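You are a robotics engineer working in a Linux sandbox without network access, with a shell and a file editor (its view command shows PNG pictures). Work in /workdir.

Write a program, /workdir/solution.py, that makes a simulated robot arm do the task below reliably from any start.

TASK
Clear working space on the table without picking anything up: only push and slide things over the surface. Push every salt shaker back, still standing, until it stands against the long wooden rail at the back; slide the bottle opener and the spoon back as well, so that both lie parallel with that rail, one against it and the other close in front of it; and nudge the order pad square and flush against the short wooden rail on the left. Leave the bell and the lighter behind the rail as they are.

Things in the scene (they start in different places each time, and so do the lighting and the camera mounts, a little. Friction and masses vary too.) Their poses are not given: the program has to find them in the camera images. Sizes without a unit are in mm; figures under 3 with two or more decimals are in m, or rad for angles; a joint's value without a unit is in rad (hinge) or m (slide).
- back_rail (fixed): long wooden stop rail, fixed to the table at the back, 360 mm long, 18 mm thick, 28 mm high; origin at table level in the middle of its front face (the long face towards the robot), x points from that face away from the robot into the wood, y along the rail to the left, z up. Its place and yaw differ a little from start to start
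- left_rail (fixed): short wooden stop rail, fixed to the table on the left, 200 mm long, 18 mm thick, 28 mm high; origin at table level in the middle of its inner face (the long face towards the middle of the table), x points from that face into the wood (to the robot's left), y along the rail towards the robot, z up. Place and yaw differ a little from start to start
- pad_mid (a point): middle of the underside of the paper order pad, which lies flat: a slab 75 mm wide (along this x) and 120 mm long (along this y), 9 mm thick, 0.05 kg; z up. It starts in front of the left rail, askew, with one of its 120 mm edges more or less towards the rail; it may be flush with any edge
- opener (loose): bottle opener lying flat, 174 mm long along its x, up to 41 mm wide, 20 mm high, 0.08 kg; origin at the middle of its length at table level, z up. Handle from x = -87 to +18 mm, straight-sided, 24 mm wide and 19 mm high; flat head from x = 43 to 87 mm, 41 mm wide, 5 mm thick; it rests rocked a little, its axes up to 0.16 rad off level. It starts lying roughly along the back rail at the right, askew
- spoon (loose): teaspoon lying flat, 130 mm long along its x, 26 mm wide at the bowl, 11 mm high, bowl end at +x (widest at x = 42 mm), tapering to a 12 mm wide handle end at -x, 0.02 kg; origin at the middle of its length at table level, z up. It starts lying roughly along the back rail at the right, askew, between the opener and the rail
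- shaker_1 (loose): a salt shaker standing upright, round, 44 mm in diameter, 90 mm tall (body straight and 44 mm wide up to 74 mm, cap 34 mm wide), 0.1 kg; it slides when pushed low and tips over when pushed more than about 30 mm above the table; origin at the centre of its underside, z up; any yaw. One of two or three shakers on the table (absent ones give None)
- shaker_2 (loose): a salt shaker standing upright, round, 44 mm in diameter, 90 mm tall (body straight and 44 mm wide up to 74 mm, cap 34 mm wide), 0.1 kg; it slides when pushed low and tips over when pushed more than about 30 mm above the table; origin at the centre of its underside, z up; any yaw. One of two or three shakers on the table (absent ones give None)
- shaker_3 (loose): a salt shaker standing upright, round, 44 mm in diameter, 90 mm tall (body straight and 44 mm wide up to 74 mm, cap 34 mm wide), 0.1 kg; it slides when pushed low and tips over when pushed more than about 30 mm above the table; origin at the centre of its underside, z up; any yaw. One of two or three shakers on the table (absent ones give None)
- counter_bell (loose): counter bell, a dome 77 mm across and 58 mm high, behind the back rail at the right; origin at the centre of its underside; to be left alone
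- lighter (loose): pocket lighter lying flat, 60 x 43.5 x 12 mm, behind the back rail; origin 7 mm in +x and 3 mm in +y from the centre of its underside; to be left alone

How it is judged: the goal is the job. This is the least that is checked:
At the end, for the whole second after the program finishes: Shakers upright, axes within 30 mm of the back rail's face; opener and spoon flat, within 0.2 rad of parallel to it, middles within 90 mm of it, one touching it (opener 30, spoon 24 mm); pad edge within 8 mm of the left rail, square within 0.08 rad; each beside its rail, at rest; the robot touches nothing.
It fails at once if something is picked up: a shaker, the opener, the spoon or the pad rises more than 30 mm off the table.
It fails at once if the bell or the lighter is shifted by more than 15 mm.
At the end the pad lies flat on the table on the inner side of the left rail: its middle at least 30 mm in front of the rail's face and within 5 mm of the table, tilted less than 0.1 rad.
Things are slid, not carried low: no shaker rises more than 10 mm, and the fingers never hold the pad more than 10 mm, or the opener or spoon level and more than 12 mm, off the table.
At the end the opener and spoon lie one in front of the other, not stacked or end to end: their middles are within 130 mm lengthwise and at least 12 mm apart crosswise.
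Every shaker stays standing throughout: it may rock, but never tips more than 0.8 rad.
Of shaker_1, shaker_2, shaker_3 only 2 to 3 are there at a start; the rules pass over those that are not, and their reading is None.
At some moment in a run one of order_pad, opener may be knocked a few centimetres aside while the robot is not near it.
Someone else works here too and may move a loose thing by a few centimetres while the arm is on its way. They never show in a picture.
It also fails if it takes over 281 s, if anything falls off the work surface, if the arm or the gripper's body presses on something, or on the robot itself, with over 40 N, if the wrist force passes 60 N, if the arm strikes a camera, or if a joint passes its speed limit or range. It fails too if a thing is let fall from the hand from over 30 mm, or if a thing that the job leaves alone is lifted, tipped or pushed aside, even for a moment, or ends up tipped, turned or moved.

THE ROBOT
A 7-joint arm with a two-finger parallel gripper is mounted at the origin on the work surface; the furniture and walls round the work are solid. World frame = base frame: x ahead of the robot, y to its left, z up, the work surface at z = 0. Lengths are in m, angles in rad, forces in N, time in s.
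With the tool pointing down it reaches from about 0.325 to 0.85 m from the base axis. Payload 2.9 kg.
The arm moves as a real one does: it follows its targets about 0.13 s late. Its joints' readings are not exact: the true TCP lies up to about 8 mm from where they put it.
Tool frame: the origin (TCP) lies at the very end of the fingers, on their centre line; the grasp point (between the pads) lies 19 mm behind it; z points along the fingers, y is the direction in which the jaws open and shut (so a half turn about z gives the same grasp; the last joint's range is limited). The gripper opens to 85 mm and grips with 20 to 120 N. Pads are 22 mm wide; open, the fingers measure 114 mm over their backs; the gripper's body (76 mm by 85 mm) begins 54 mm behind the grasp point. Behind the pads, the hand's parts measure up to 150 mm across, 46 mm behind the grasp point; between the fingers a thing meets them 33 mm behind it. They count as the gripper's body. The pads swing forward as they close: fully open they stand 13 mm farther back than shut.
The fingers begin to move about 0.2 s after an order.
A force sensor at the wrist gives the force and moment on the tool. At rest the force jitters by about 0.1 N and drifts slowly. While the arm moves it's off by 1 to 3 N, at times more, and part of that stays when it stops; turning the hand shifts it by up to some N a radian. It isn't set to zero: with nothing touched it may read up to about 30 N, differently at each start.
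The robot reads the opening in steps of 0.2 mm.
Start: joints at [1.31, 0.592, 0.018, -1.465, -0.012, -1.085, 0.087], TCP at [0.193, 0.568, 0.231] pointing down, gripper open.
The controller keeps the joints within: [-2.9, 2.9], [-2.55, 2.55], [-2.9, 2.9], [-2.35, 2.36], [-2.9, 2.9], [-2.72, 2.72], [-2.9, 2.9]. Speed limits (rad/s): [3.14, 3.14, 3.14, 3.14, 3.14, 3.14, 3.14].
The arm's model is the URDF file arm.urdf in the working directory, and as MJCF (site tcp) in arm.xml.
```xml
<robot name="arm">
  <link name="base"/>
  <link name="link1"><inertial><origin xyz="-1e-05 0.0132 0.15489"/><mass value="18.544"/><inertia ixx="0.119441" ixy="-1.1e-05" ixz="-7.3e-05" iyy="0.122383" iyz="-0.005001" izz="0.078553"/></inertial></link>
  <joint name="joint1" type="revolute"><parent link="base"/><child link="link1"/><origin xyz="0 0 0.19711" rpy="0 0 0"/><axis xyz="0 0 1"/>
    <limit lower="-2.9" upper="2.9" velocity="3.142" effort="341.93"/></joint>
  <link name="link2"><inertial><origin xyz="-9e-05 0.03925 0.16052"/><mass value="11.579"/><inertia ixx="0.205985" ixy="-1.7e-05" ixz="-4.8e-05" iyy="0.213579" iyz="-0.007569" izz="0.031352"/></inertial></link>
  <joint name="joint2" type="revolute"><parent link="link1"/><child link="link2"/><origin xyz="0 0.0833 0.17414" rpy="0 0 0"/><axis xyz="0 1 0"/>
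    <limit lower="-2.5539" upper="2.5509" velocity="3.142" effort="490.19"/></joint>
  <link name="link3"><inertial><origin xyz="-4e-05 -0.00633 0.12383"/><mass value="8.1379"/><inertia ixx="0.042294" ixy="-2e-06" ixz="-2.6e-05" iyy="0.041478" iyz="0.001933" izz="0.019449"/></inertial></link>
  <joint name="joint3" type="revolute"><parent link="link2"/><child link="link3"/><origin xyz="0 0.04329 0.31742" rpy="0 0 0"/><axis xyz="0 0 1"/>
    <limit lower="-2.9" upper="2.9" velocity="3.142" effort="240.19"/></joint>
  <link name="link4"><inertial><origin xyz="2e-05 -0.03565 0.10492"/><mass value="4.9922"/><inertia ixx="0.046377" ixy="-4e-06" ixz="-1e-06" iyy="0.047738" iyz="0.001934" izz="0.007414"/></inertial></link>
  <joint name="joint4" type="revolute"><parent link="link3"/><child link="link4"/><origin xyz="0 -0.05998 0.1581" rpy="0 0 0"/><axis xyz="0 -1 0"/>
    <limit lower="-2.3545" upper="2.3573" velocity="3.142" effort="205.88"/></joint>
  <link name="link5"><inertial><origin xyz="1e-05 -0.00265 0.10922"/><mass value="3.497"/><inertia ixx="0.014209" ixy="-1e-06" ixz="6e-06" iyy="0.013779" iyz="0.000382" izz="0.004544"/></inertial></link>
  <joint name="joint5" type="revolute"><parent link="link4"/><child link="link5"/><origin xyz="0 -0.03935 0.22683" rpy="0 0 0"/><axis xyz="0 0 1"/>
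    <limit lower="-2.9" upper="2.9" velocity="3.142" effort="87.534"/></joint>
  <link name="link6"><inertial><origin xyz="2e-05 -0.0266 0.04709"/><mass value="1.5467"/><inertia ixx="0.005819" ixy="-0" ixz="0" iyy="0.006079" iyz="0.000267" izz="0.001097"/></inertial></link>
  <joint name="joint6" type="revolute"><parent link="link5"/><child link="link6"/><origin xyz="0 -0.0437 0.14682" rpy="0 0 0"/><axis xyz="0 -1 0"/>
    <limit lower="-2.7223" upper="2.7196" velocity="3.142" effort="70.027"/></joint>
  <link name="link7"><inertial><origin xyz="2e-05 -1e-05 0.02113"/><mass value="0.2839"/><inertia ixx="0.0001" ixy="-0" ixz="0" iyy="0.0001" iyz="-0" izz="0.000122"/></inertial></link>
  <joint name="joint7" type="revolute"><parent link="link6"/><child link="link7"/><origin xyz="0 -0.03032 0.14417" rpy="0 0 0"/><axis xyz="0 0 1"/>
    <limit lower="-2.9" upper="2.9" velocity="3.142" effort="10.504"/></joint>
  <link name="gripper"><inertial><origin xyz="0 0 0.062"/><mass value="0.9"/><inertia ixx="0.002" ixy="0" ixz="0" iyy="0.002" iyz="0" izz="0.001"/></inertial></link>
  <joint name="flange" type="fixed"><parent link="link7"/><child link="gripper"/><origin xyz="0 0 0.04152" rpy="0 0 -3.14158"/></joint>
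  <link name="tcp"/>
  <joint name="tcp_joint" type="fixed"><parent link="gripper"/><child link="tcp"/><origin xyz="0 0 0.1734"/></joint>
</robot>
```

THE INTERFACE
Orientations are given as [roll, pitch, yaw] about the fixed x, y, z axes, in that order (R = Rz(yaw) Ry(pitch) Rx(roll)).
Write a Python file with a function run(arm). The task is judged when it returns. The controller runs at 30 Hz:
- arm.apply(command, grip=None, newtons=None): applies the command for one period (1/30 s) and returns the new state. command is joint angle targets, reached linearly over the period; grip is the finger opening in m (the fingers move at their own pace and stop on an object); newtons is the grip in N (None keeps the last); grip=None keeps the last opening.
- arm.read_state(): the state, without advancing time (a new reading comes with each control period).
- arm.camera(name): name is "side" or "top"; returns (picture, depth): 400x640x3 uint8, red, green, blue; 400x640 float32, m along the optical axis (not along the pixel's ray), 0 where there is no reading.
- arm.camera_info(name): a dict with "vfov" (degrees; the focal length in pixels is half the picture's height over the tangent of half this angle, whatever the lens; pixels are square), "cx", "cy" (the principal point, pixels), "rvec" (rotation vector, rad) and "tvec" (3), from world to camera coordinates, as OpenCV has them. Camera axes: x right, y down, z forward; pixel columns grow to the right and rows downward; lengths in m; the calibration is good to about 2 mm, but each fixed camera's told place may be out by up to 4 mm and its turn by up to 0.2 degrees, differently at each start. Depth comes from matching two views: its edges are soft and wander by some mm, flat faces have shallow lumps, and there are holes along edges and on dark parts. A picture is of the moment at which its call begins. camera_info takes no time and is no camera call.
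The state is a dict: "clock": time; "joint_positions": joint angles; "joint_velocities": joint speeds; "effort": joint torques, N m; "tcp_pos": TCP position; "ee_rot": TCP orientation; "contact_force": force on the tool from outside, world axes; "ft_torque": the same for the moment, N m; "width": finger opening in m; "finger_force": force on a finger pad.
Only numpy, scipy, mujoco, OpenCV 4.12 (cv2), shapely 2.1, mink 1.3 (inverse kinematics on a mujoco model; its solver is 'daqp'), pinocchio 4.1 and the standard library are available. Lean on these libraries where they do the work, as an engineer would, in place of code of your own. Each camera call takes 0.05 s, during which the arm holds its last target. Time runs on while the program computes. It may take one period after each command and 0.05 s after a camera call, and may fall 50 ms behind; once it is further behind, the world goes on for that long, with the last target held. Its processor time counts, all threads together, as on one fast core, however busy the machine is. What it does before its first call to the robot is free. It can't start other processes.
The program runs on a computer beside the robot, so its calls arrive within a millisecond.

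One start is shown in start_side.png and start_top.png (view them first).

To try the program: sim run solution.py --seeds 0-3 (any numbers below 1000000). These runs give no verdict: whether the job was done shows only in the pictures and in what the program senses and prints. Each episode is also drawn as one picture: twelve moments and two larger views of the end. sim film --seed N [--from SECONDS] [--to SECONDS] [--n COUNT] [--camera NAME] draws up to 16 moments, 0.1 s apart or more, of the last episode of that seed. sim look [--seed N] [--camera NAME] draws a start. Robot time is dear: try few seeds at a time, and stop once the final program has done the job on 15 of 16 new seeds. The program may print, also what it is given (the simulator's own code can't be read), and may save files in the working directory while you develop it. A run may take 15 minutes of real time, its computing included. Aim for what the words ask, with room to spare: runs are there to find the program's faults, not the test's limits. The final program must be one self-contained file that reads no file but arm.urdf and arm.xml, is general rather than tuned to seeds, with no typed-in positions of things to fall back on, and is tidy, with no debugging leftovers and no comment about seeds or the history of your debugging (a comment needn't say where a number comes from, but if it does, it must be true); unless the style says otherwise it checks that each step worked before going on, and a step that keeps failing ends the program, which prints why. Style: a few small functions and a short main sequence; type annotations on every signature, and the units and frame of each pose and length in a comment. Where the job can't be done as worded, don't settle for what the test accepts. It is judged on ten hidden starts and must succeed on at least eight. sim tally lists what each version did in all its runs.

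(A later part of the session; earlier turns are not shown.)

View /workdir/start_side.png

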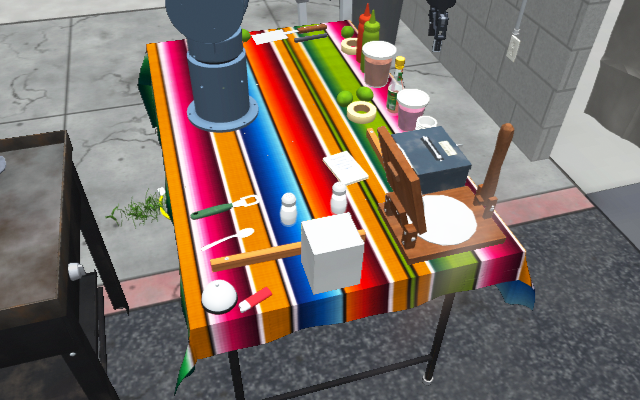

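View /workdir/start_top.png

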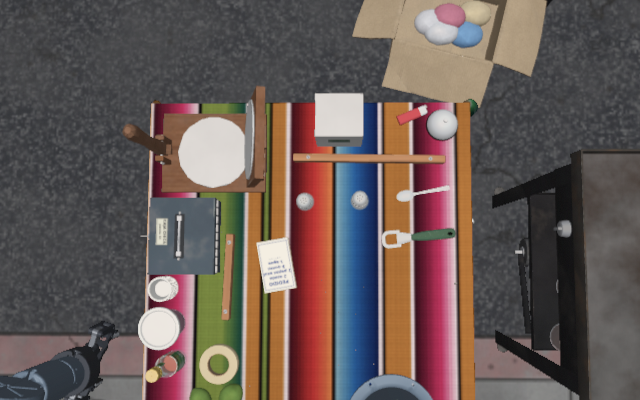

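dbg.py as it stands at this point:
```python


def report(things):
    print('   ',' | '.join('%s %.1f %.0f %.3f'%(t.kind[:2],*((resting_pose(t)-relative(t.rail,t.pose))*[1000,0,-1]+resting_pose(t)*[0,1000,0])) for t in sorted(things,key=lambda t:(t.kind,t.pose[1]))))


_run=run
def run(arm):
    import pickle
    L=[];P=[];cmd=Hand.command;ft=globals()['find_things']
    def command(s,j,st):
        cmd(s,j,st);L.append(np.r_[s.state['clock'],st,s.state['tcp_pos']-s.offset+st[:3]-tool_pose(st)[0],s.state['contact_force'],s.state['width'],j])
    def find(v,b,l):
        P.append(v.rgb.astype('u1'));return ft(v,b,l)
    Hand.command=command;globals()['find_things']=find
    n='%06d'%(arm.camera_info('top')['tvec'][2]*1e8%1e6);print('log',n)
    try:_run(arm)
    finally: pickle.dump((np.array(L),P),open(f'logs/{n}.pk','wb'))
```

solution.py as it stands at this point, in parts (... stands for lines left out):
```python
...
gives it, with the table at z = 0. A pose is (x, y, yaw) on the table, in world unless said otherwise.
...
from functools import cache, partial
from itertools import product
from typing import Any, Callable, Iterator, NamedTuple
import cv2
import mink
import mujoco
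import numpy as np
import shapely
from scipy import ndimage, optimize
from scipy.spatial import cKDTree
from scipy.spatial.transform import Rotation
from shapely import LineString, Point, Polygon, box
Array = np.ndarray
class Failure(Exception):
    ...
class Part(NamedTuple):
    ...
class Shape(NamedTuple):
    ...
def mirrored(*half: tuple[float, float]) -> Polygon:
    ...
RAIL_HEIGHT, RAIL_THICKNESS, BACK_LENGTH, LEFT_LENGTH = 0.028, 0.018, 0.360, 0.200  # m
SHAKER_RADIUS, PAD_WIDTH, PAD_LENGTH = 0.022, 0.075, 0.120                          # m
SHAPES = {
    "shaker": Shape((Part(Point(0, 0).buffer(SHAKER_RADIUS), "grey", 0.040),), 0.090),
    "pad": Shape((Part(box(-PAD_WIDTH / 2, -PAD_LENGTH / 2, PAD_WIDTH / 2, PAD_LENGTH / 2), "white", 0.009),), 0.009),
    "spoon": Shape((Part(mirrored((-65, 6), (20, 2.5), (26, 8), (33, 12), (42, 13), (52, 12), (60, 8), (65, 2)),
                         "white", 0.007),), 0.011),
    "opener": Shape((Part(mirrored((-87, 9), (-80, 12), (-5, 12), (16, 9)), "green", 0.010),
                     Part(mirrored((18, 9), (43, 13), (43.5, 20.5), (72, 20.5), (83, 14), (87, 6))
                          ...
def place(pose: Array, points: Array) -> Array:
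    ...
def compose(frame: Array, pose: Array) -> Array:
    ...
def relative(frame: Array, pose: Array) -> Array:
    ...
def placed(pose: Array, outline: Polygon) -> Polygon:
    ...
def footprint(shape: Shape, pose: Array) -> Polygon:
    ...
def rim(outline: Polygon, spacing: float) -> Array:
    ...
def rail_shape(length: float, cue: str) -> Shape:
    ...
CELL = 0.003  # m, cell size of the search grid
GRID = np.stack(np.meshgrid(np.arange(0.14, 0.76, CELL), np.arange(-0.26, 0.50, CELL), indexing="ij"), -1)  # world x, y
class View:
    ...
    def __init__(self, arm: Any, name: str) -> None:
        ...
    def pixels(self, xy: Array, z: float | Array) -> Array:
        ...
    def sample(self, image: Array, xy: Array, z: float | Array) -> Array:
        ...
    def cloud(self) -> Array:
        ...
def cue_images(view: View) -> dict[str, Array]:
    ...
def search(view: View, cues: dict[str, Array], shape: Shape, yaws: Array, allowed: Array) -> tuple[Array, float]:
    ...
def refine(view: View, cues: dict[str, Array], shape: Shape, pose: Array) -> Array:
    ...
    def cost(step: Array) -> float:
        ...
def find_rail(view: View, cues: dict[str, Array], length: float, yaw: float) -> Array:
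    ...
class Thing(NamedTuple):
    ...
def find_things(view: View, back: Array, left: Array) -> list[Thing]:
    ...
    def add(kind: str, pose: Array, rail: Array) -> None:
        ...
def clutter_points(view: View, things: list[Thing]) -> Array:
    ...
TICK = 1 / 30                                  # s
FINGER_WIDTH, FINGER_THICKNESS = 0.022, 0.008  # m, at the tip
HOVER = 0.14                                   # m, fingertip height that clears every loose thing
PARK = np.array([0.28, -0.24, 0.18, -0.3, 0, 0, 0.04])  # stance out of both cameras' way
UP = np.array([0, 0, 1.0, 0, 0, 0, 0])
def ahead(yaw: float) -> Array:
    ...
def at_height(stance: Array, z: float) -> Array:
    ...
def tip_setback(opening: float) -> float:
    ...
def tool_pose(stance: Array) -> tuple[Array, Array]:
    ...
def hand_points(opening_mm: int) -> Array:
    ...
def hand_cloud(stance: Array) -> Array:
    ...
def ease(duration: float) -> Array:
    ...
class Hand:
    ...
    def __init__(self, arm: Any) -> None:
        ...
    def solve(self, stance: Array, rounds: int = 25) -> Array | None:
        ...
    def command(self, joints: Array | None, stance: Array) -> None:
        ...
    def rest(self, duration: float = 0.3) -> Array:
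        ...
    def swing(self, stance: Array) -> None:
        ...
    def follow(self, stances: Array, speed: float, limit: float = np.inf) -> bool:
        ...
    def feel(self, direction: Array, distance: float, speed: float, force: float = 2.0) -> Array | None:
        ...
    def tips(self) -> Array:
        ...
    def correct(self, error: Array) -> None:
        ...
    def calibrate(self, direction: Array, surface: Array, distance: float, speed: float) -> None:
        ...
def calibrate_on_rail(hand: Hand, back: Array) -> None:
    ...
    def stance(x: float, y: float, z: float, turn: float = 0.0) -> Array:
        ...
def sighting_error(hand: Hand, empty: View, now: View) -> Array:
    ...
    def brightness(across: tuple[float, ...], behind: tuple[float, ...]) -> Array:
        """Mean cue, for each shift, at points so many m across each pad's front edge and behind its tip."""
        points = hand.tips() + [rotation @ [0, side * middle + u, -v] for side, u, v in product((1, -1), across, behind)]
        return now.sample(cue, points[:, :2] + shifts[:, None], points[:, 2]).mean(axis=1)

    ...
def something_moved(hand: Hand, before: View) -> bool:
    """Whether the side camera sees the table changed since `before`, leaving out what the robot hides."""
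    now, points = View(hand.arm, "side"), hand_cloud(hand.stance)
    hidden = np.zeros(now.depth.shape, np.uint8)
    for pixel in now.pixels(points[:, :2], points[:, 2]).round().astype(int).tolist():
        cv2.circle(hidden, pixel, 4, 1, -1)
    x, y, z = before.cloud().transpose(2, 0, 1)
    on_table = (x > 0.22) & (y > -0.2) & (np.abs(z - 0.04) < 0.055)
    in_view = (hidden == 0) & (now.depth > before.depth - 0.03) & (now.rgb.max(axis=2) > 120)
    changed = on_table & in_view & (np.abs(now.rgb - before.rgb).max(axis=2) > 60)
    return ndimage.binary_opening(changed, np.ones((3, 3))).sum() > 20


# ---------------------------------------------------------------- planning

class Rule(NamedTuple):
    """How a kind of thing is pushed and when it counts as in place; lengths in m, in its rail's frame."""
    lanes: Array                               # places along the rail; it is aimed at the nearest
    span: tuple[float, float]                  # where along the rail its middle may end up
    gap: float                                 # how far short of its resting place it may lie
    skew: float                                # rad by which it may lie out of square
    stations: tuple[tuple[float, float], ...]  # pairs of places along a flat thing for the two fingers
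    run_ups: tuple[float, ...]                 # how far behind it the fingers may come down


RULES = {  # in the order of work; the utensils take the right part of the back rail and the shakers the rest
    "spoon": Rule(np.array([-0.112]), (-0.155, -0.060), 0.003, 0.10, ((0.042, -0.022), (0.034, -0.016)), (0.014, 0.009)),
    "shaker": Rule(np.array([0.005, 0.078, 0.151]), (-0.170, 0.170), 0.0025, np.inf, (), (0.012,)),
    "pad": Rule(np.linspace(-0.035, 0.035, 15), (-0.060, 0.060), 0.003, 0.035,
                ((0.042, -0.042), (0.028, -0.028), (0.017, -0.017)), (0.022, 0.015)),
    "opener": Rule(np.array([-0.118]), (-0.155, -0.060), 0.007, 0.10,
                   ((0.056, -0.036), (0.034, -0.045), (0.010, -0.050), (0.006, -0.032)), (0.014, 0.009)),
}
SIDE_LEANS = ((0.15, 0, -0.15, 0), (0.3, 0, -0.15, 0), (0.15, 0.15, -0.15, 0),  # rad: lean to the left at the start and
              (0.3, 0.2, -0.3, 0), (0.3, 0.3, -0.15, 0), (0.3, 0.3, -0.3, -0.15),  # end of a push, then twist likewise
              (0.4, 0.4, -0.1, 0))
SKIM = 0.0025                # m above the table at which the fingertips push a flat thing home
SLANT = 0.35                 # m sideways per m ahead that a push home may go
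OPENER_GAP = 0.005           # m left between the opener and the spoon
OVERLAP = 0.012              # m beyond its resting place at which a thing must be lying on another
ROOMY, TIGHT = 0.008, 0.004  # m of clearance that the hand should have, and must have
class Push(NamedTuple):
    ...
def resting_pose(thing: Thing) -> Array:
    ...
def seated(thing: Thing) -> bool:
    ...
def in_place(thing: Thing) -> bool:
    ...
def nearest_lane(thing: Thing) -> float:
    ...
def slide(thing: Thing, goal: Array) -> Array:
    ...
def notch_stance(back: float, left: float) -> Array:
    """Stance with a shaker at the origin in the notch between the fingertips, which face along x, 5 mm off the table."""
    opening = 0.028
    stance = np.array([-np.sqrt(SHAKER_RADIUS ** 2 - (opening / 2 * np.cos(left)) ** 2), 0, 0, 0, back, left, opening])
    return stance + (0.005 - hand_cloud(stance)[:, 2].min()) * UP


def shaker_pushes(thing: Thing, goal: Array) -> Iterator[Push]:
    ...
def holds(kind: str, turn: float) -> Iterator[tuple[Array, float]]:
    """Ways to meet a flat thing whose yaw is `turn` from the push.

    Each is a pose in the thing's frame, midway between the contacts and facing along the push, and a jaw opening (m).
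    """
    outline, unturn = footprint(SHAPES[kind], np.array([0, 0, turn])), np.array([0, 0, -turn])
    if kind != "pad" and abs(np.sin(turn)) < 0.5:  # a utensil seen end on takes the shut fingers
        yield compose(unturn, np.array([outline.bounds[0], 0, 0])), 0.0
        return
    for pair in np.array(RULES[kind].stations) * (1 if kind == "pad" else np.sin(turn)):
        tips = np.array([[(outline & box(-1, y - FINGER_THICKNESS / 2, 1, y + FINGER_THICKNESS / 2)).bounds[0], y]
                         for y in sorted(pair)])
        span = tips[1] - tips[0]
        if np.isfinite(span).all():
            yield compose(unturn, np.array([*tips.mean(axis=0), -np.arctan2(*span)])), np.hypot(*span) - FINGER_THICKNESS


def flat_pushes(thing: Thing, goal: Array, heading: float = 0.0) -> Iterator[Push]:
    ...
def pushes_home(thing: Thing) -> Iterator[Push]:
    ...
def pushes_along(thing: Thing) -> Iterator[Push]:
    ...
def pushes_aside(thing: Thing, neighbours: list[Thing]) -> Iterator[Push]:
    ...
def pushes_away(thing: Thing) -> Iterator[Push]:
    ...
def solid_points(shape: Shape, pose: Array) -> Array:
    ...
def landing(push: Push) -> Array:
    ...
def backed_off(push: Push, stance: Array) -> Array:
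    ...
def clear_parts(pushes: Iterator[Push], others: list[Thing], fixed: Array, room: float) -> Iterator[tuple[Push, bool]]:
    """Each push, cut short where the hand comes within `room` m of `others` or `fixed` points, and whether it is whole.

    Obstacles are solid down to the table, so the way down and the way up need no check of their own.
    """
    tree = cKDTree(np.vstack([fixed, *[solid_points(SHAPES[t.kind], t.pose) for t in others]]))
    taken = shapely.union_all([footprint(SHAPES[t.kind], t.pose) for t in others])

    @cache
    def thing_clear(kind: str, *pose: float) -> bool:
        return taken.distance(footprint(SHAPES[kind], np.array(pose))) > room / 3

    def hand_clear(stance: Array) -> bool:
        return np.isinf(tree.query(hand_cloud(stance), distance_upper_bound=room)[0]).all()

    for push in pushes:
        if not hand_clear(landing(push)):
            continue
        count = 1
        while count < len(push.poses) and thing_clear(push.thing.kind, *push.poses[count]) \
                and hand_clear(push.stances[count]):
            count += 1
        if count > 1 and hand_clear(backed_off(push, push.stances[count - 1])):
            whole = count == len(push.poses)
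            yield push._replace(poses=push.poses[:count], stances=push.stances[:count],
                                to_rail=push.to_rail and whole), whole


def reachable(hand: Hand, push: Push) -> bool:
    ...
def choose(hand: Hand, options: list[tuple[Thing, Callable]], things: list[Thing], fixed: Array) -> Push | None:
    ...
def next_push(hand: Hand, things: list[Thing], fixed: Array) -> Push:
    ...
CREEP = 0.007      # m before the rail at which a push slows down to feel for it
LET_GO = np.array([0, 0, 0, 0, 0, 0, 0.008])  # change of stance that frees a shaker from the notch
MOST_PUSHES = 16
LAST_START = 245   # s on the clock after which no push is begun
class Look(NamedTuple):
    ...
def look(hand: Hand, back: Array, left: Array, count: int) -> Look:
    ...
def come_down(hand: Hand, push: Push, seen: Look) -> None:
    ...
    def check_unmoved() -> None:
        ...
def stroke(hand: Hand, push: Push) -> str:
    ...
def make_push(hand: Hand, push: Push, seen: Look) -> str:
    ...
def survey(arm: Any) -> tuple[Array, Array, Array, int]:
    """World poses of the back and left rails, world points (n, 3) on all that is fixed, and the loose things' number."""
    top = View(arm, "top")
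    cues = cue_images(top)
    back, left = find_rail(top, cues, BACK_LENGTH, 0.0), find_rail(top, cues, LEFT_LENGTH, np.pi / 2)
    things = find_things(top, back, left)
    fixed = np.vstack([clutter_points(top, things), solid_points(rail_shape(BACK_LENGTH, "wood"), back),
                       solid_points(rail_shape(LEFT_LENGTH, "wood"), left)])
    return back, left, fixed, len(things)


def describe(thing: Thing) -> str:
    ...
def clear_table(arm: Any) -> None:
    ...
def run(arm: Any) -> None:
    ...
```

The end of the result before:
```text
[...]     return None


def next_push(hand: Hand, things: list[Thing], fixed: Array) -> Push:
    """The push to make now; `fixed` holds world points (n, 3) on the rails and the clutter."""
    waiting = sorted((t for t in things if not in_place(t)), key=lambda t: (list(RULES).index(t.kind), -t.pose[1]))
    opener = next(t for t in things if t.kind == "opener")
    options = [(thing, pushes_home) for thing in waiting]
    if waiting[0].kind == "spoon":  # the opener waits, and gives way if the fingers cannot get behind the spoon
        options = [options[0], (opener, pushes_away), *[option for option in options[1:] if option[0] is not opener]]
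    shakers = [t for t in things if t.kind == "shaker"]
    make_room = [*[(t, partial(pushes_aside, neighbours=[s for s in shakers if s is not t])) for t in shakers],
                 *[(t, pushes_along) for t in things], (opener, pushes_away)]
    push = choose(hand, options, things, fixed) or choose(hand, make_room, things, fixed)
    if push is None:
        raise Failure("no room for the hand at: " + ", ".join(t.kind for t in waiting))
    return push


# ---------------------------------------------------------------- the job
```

```bash
cd /workdir; python - <<'E'
s=open('full.py').read()
def rep(a,b):
    global s
    assert a in s,a
    s=s.replace(a,b)
rep('''for t in others])

    @cache
    def thing_clear(kind: str, *pose: float) -> bool:
        return taken.distance(footprint(SHAPES[kind], np.array(pose))) > room / 3
''','''for t in others]).buffer(room / 3)

    @cache
    def crowding(kind: str, *pose: float) -> float:
        """Area (m^2) by which a thing at a world pose intrudes on the others."""
        return (taken & footprint(SHAPES[kind], np.array(pose))).area
''')
rep('''        count = 1
        while count < len(push.poses) and thing_clear(push.thing.kind, *push.poses[count]) \\
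                and hand_clear(push.stances[count]):
''','''        count, at_first = 1, crowding(push.thing.kind, *push.poses[0])
        while (count < len(push.poses) and crowding(push.thing.kind, *push.poses[count]) <= at_first
               and hand_clear(push.stances[count])):
''')
rep('''        points = hand.tips() + [rotation @ [0, side * middle + u, -v] for side, u, v in product((1, -1), across, behind)]
''','''        on_hand = [(0, side * middle + u, -v) for side, u, v in product((1, -1), across, behind)]
        points = hand.tips() + on_hand @ rotation.T
''')
rep("0.003, 0.10, ((0.042, -0.022)","0.003, 0.10,\n                  ((0.042, -0.022)")
rep("Stance with a shaker at the origin in the notch between the fingertips, which face along x, 5 mm off the table.","Stance along x, 5 mm off the table, with a shaker at the origin in the notch between the fingertips.")
rep('''            yield compose(unturn, np.array([*tips.mean(axis=0), -np.arctan2(*span)])), np.hypot(*span) - FINGER_THICKNESS
''','''            middle = np.array([*tips.mean(axis=0), -np.arctan2(*span)])
            yield compose(unturn, middle), np.hypot(*span) - FINGER_THICKNESS
''')
rep("World poses of the back and left rails, world points (n, 3) on all that is fixed, and the loose things' number.","World poses of the back and left rails, world points (n, 3) on what is fixed, and how many things are loose.")
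a=s.index('SIDE_LEANS =');b=s.index('SKIM =')
s=s[:a]+'''# Rad: the wrist's lean to the left at the start and the end of a shaker's push, then the hand's twist likewise.
SIDE_LEANS = ((0.15, 0, -0.15, 0), (0.3, 0, -0.15, 0), (0.15, 0.15, -0.15, 0), (0.3, 0.2, -0.3, 0),
              (0.3, 0.3, -0.15, 0), (0.3, 0.3, -0.3, -0.15), (0.4, 0.4, -0.1, 0))
'''+s[b:]
open('full.py','w').write(s)
E
grep -v '#DEBUG' full.py > solution.py; awk 'length>120{print FNR}' solution.py; cat full.py dbg.py > dev.py; export OMP_NUM_THREADS=1; python t2.py "[0,17,18,19]" > o; grep -c . o; grep FAIL o | sed 's/([48] [^)]*)//g'
python - <<'E'
import pickle,numpy as np,mujoco
m=mujoco.MjModel.from_xml_path('arm.xml');d=mujoco.MjData(m)
for n in('816821','965002','583303','393732'):
    L=pickle.load(open(f'logs/{n}.pk','rb'))[0];Z=[]
    for r in L[L[:,3]>.139]:
        d.qpos[:]=r[-7:];mujoco.mj_kinematics(m,d);Z.append(d.site_xpos[0].copy())
    Z=np.array(Z);print(Z[:,2].min(),Z[:60:10].round(2).tolist())
E
sim run solution.py --seeds 100-107
```

```text
64
0.09707777488574063 [[0.19, 0.56, 0.23], [0.25, 0.53, 0.23], [0.36, 0.42, 0.22], [0.45, 0.24, 0.21], [0.46, 0.03, 0.2], [0.39, -0.13, 0.19]]
0.0970950786613744 [[0.19, 0.56, 0.23], [0.25, 0.53, 0.23], [0.36, 0.42, 0.22], [0.45, 0.24, 0.21], [0.46, 0.03, 0.2], [0.39, -0.13, 0.19]]
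0.09714872046770887 [[0.19, 0.56, 0.23], [0.25, 0.53, 0.23], [0.36, 0.42, 0.22], [0.45, 0.24, 0.21], [0.46, 0.03, 0.2], [0.39, -0.13, 0.19]]
0.0971347725498328 [[0.19, 0.56, 0.23], [0.25, 0.53, 0.23], [0.36, 0.42, 0.22], [0.45, 0.24, 0.21], [0.46, 0.03, 0.2], [0.39, -0.13, 0.19]]
seed 100: ran (102.16 s, 5.99 s of it while the program computed)
  peaks (forces smoothed over 0.04 s; joint_speed as a share of its limit): {'wrist_N': 11.55, 'joint_speed': 0.45}; upsets: ['opener knocked at 14.6 s']
  printed:
    35 s, spoon: felt the rail
    50 s, shaker: felt the rail
    65 s, shaker: felt the rail
    83 s, pad: felt the rail
    99 s, opener: pushed
    Done. Seen from their rails (distance of the middle, angle off square): shaker 22 mm 0.00 rad; shaker 21 mm 0.00 rad; pad 38 mm 0.01 rad; opener 53 mm 0.01 rad; spoon 10 mm 0.07 rad;
seed 101: ran (176.85 s, 20.08 s of it while the program computed)
  peaks (forces smoothed over 0.04 s; joint_speed as a share of its limit): {'wrist_N': 12.8, 'joint_speed': 0.45}; upsets: ['order_pad knocked at 30.4 s']
  printed:
    35 s, spoon: felt the rail
    55 s, pad: felt the rail
    75 s, opener: pushed
    87 s, shaker: pushed
    102 s, shaker: pushed
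    117 s, shaker: pushed
    130 s, shaker: pushed
    145 s, shaker: felt the rail
    158 s, shaker: felt the rail
    173 s, shaker: felt the rail
    Done. Seen from their rails (distance of the middle, angle off square): shaker 22 mm 0.00 rad; shaker 21 mm 0.00 rad; shaker 21 mm 0.00 rad; pad 37 mm 0.00 rad; opener 52 mm 0.00 rad; spoon 9 mm 0.07 rad;
seed 102: ran (142.38 s, 13.5 s of it while the program computed)
  peaks (forces smoothed over 0.04 s; joint_speed as a share of its limit): {'wrist_N': 11.05, 'joint_speed': 0.45}; upsets: ['order_pad was moved 26 mm at 2.1 s', 'opener knocked at 16.9 s']
  printed:
    35 s, pad: felt the rail
    49 s, shaker: pushed
    63 s, shaker: pushed
    78 s, shaker: felt the rail
    92 s, shaker: felt the rail
    107 s, shaker: felt the rail
    118 s, opener: pushed
    128 s, spoon: pushed
    138 s, spoon: pushed
    Stopped: no room for the hand at: spoon, opener.
seed 103: ran (104.83 s, 6.03 s of it while the program computed)
  peaks (forces smoothed over 0.04 s; joint_speed as a share of its limit): {'wrist_N': 11.04, 'joint_speed': 0.45}; upsets: ['order_pad was moved 18 mm at 1.7 s', 'opener knocked at 34.7 s']
  printed:
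    34 s, spoon: felt the rail
    50 s, shaker: felt the rail
    68 s, pad: felt the rail
    84 s, shaker: felt the rail
    101 s, opener: pushed
    Done. Seen from their rails (distance of the middle, angle off square): shaker 21 mm 0.00 rad; shaker 21 mm 0.00 rad; pad 38 mm 0.00 rad; opener 54 mm 0.02 rad; spoon 10 mm 0.07 rad;
seed 104: ran (161.8 s, 15.42 s of it while the program computed)
  peaks (forces smoothed over 0.04 s; joint_speed as a share of its limit): {'wrist_N': 12.52, 'joint_speed': 0.45}; upsets: ['order_pad knocked at 29.1 s']
  printed:
    31 s, spoon: broken off, something has moved
    47 s, spoon: felt the rail
    66 s, pad: felt the rail
    85 s, opener: pushed
    98 s, shaker: pushed
    112 s, shaker: pushed
    127 s, shaker: felt the rail
    142 s, shaker: felt the rail
    157 s, shaker: felt the rail
    Done. Seen from their rails (distance of the middle, angle off square): shaker 23 mm 0.00 rad; shaker 20 mm 0.00 rad; shaker 21 mm 0.00 rad; pad 38 mm 0.01 rad; opener 52 mm 0.02 rad; spoon 11 mm 0.07 rad;
seed 105: ran (170.31 s, 20.23 s of it while the program computed)
  peaks (forces smoothed over 0.04 s; joint_speed as a share of its limit): {'wrist_N': 12.5, 'joint_speed': 0.45}; upsets: ['order_pad knocked at 29.1 s', 'order_pad was moved 29 mm at 41.3 s']
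  printed:
    35 s, spoon: felt the rail
    42 s, pad: broken off, something has moved
    60 s, pad: felt the rail
    80 s, opener: pushed
    95 s, shaker: pushed
    110 s, shaker: pushed
    126 s, shaker: felt the rail
    137 s, shaker: pushed
    151 s, shaker: felt the rail
    166 s, shaker: felt the rail
    Done. Seen from their rails (distance of the middle, angle off square): shaker 20 mm 0.00 rad; shaker 21 mm 0.00 rad; shaker 22 mm 0.00 rad; pad 38 mm 0.01 rad; opener 52 mm 0.00 rad; spoon 10 mm 0.07 rad;
seed 106: ran (104.71 s, 5.51 s of it while the program computed)
  peaks (forces smoothed over 0.04 s; joint_speed as a share of its limit): {'wrist_N': 10.25, 'joint_speed': 0.45}; upsets: ['order_pad knocked at 45.4 s']
  printed:
    35 s, spoon: felt the rail
    50 s, shaker: felt the rail
    67 s, shaker: felt the rail
    84 s, pad: felt the rail
    101 s, opener: pushed
    Done. Seen from their rails (distance of the middle, angle off square): shaker 18 mm 0.00 rad; shaker 22 mm 0.00 rad; pad 38 mm 0.00 rad; opener 52 mm 0.01 rad; spoon 9 mm 0.06 rad;
seed 107: ran (104.67 s, 5.54 s of it while the program computed)
  peaks (forces smoothed over 0.04 s; joint_speed as a share of its limit): {'wrist_N': 11.28, 'joint_speed': 0.45}; upsets: ['order_pad knocked at 51.3 s']
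  printed:
    36 s, spoon: felt the rail
    50 s, shaker: felt the rail
    66 s, shaker: felt the rail
    84 s, pad: felt the rail
    101 s, opener: pushed
    Done. Seen from their rails (distance of the middle, angle off square): shaker 21 mm 0.00 rad; shaker 21 mm 0.00 rad; pad 38 mm 0.00 rad; opener 53 mm 0.02 rad; spoon 10 mm 0.07 rad;
seed 100 drawn, picture: /workdir/pics/film_69_100.png
seed 101 drawn, picture: /workdir/pics/film_69_101.png
seed 102 drawn, picture: /workdir/pics/film_69_102.png
seed 103 drawn, picture: /workdir/pics/film_69_103.png
seed 104 drawn, picture: /workdir/pics/film_69_104.png
seed 105 drawn, picture: /workdir/pics/film_69_105.png
seed 106 drawn, picture: /workdir/pics/film_69_106.png
seed 107 drawn, picture: /workdir/pics/film_69_107.png
8 run
```

View /workdir/pics/film_69_102.png

```bash
cd /workdir; sim run dev.py --seeds 102 | grep -v "calib\|sight\|felt at" | tee r; python - <<'E'
import pickle,numpy as np,cv2,re
n=re.search(r'log (\d+)',open('r').read())[1]
P=pickle.load(open(f'logs/{n}.pk','rb'))[1]
T=[P[i][110:290,300:480,::-1] for i in(0,1,-4,-3,-2,-1)]
cv2.imwrite('pics/e.png',cv2.resize(np.vstack([np.hstack(T[:3]),np.hstack(T[3:])]),None,fx=3,fy=3,interpolation=cv2.INTER_CUBIC))
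E
```

View /workdir/pics/e.png

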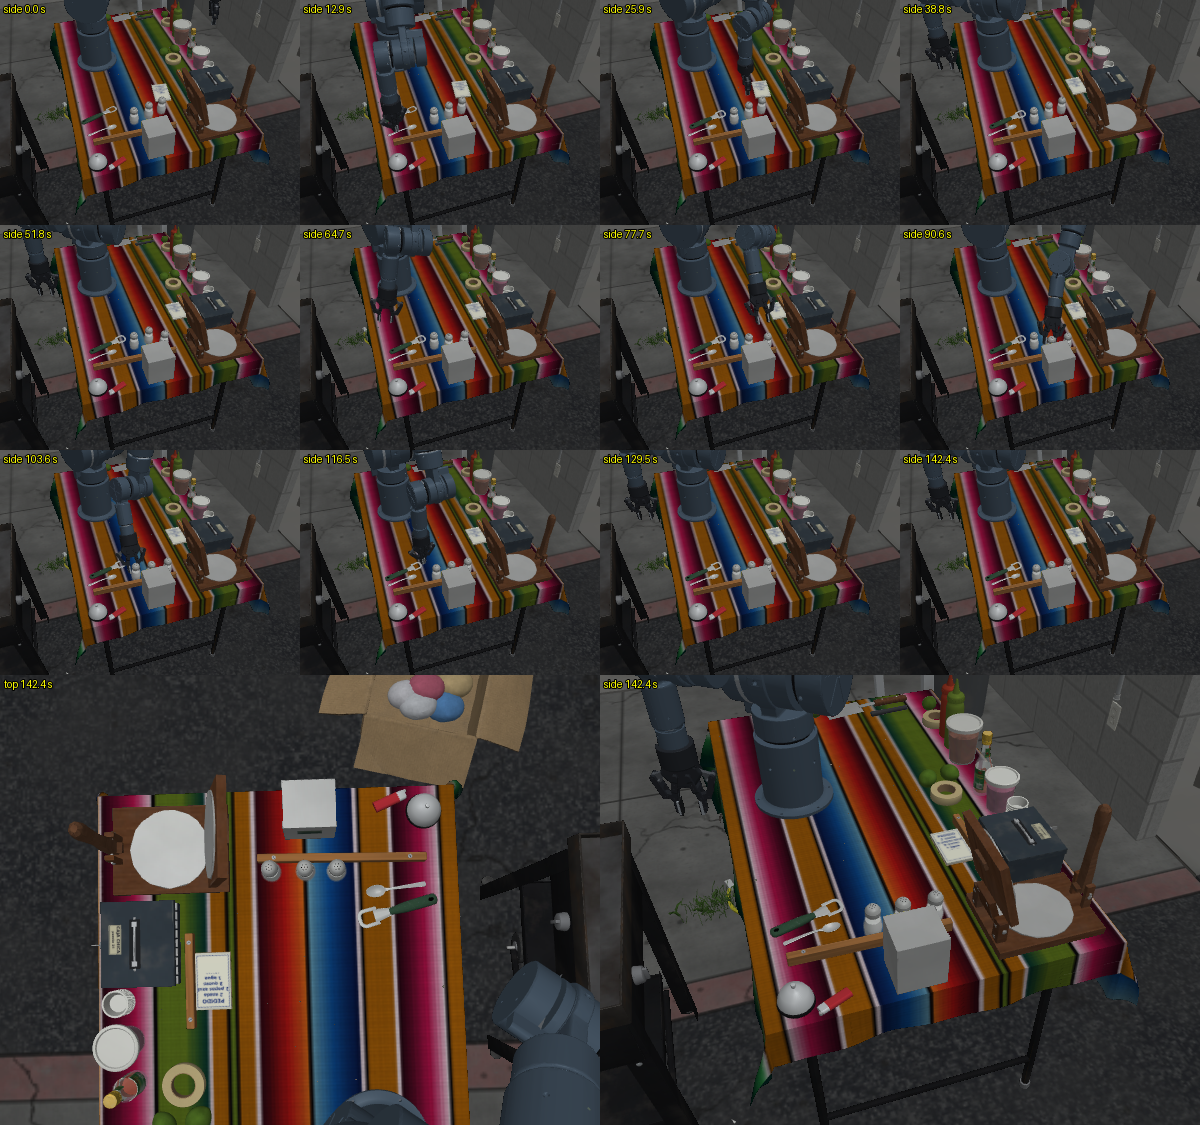

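```text
seed 102: ran (141.01 s, 12.69 s of it while the program computed)
  peaks (forces smoothed over 0.04 s; joint_speed as a share of its limit): {'wrist_N': 11.07, 'joint_speed': 0.45}; upsets: ['order_pad was moved 26 mm at 2.1 s', 'opener knocked at 17.0 s']
  printed:
    log 666072
        op 57.9 -102 0.267 | pa 81.3 1 -0.143 | sh 44.6 7 0.000 | sh 58.4 76 0.000 | sh 73.5 143 0.000 | sp 41.8 -137 0.157
    36 s, pad: felt the rail
        op 57.9 -102 0.267 | pa 0.5 3 0.004 | sh 44.6 7 0.000 | sh 58.5 76 0.000 | sh 73.4 143 -0.000 | sp 41.8 -137 0.157
    49 s, shaker: pushed
        op 57.9 -102 0.267 | pa 0.5 3 0.004 | sh 44.6 7 0.000 | sh 58.4 76 0.000 | sh 17.3 137 0.000 | sp 41.8 -137 0.157
    63 s, shaker: pushed
        op 57.9 -102 0.267 | pa 0.5 3 0.004 | sh 44.6 7 0.000 | sh 16.9 88 0.000 | sh 17.2 137 0.000 | sp 41.8 -137 0.157
    78 s, shaker: felt the rail
        op 57.9 -102 0.267 | pa 0.5 3 0.004 | sh -0.9 6 0.000 | sh 16.8 88 0.000 | sh 17.3 137 0.000 | sp 41.8 -137 0.157
    92 s, shaker: felt the rail
        op 57.9 -102 0.267 | pa 0.5 3 0.004 | sh -0.9 6 0.000 | sh 16.9 88 0.000 | sh 0.1 145 -0.000 | sp 41.8 -137 0.157
    106 s, shaker: felt the rail
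        op 57.9 -102 0.267 | pa 0.5 3 0.004 | sh -0.9 6 0.000 | sh -1.2 83 -0.000 | sh 0.1 145 0.000 | sp 41.8 -137 0.158
    117 s, opener: pushed
        op 51.0 -123 0.278 | pa 0.5 3 0.004 | sh -0.9 6 0.000 | sh -1.1 83 0.000 | sh 0.1 145 -0.000 | sp 41.8 -137 0.157
    127 s, spoon: pushed
        op 51.0 -123 0.278 | pa 0.5 3 0.004 | sh -0.9 6 0.000 | sh -1.0 83 0.000 | sh 0.1 145 0.000 | sp 42.6 -128 0.152
    137 s, spoon: pushed
        op 51.0 -123 0.278 | pa 0.5 3 0.004 | sh -0.9 6 0.000 | sh -1.1 83 0.000 | sh 0.1 145 0.000 | sp 43.6 -121 0.149
    Stopped: no room for the hand at: spoon, opener.
seed 102 drawn, picture: /workdir/pics/film_70_102.png
1 run
```

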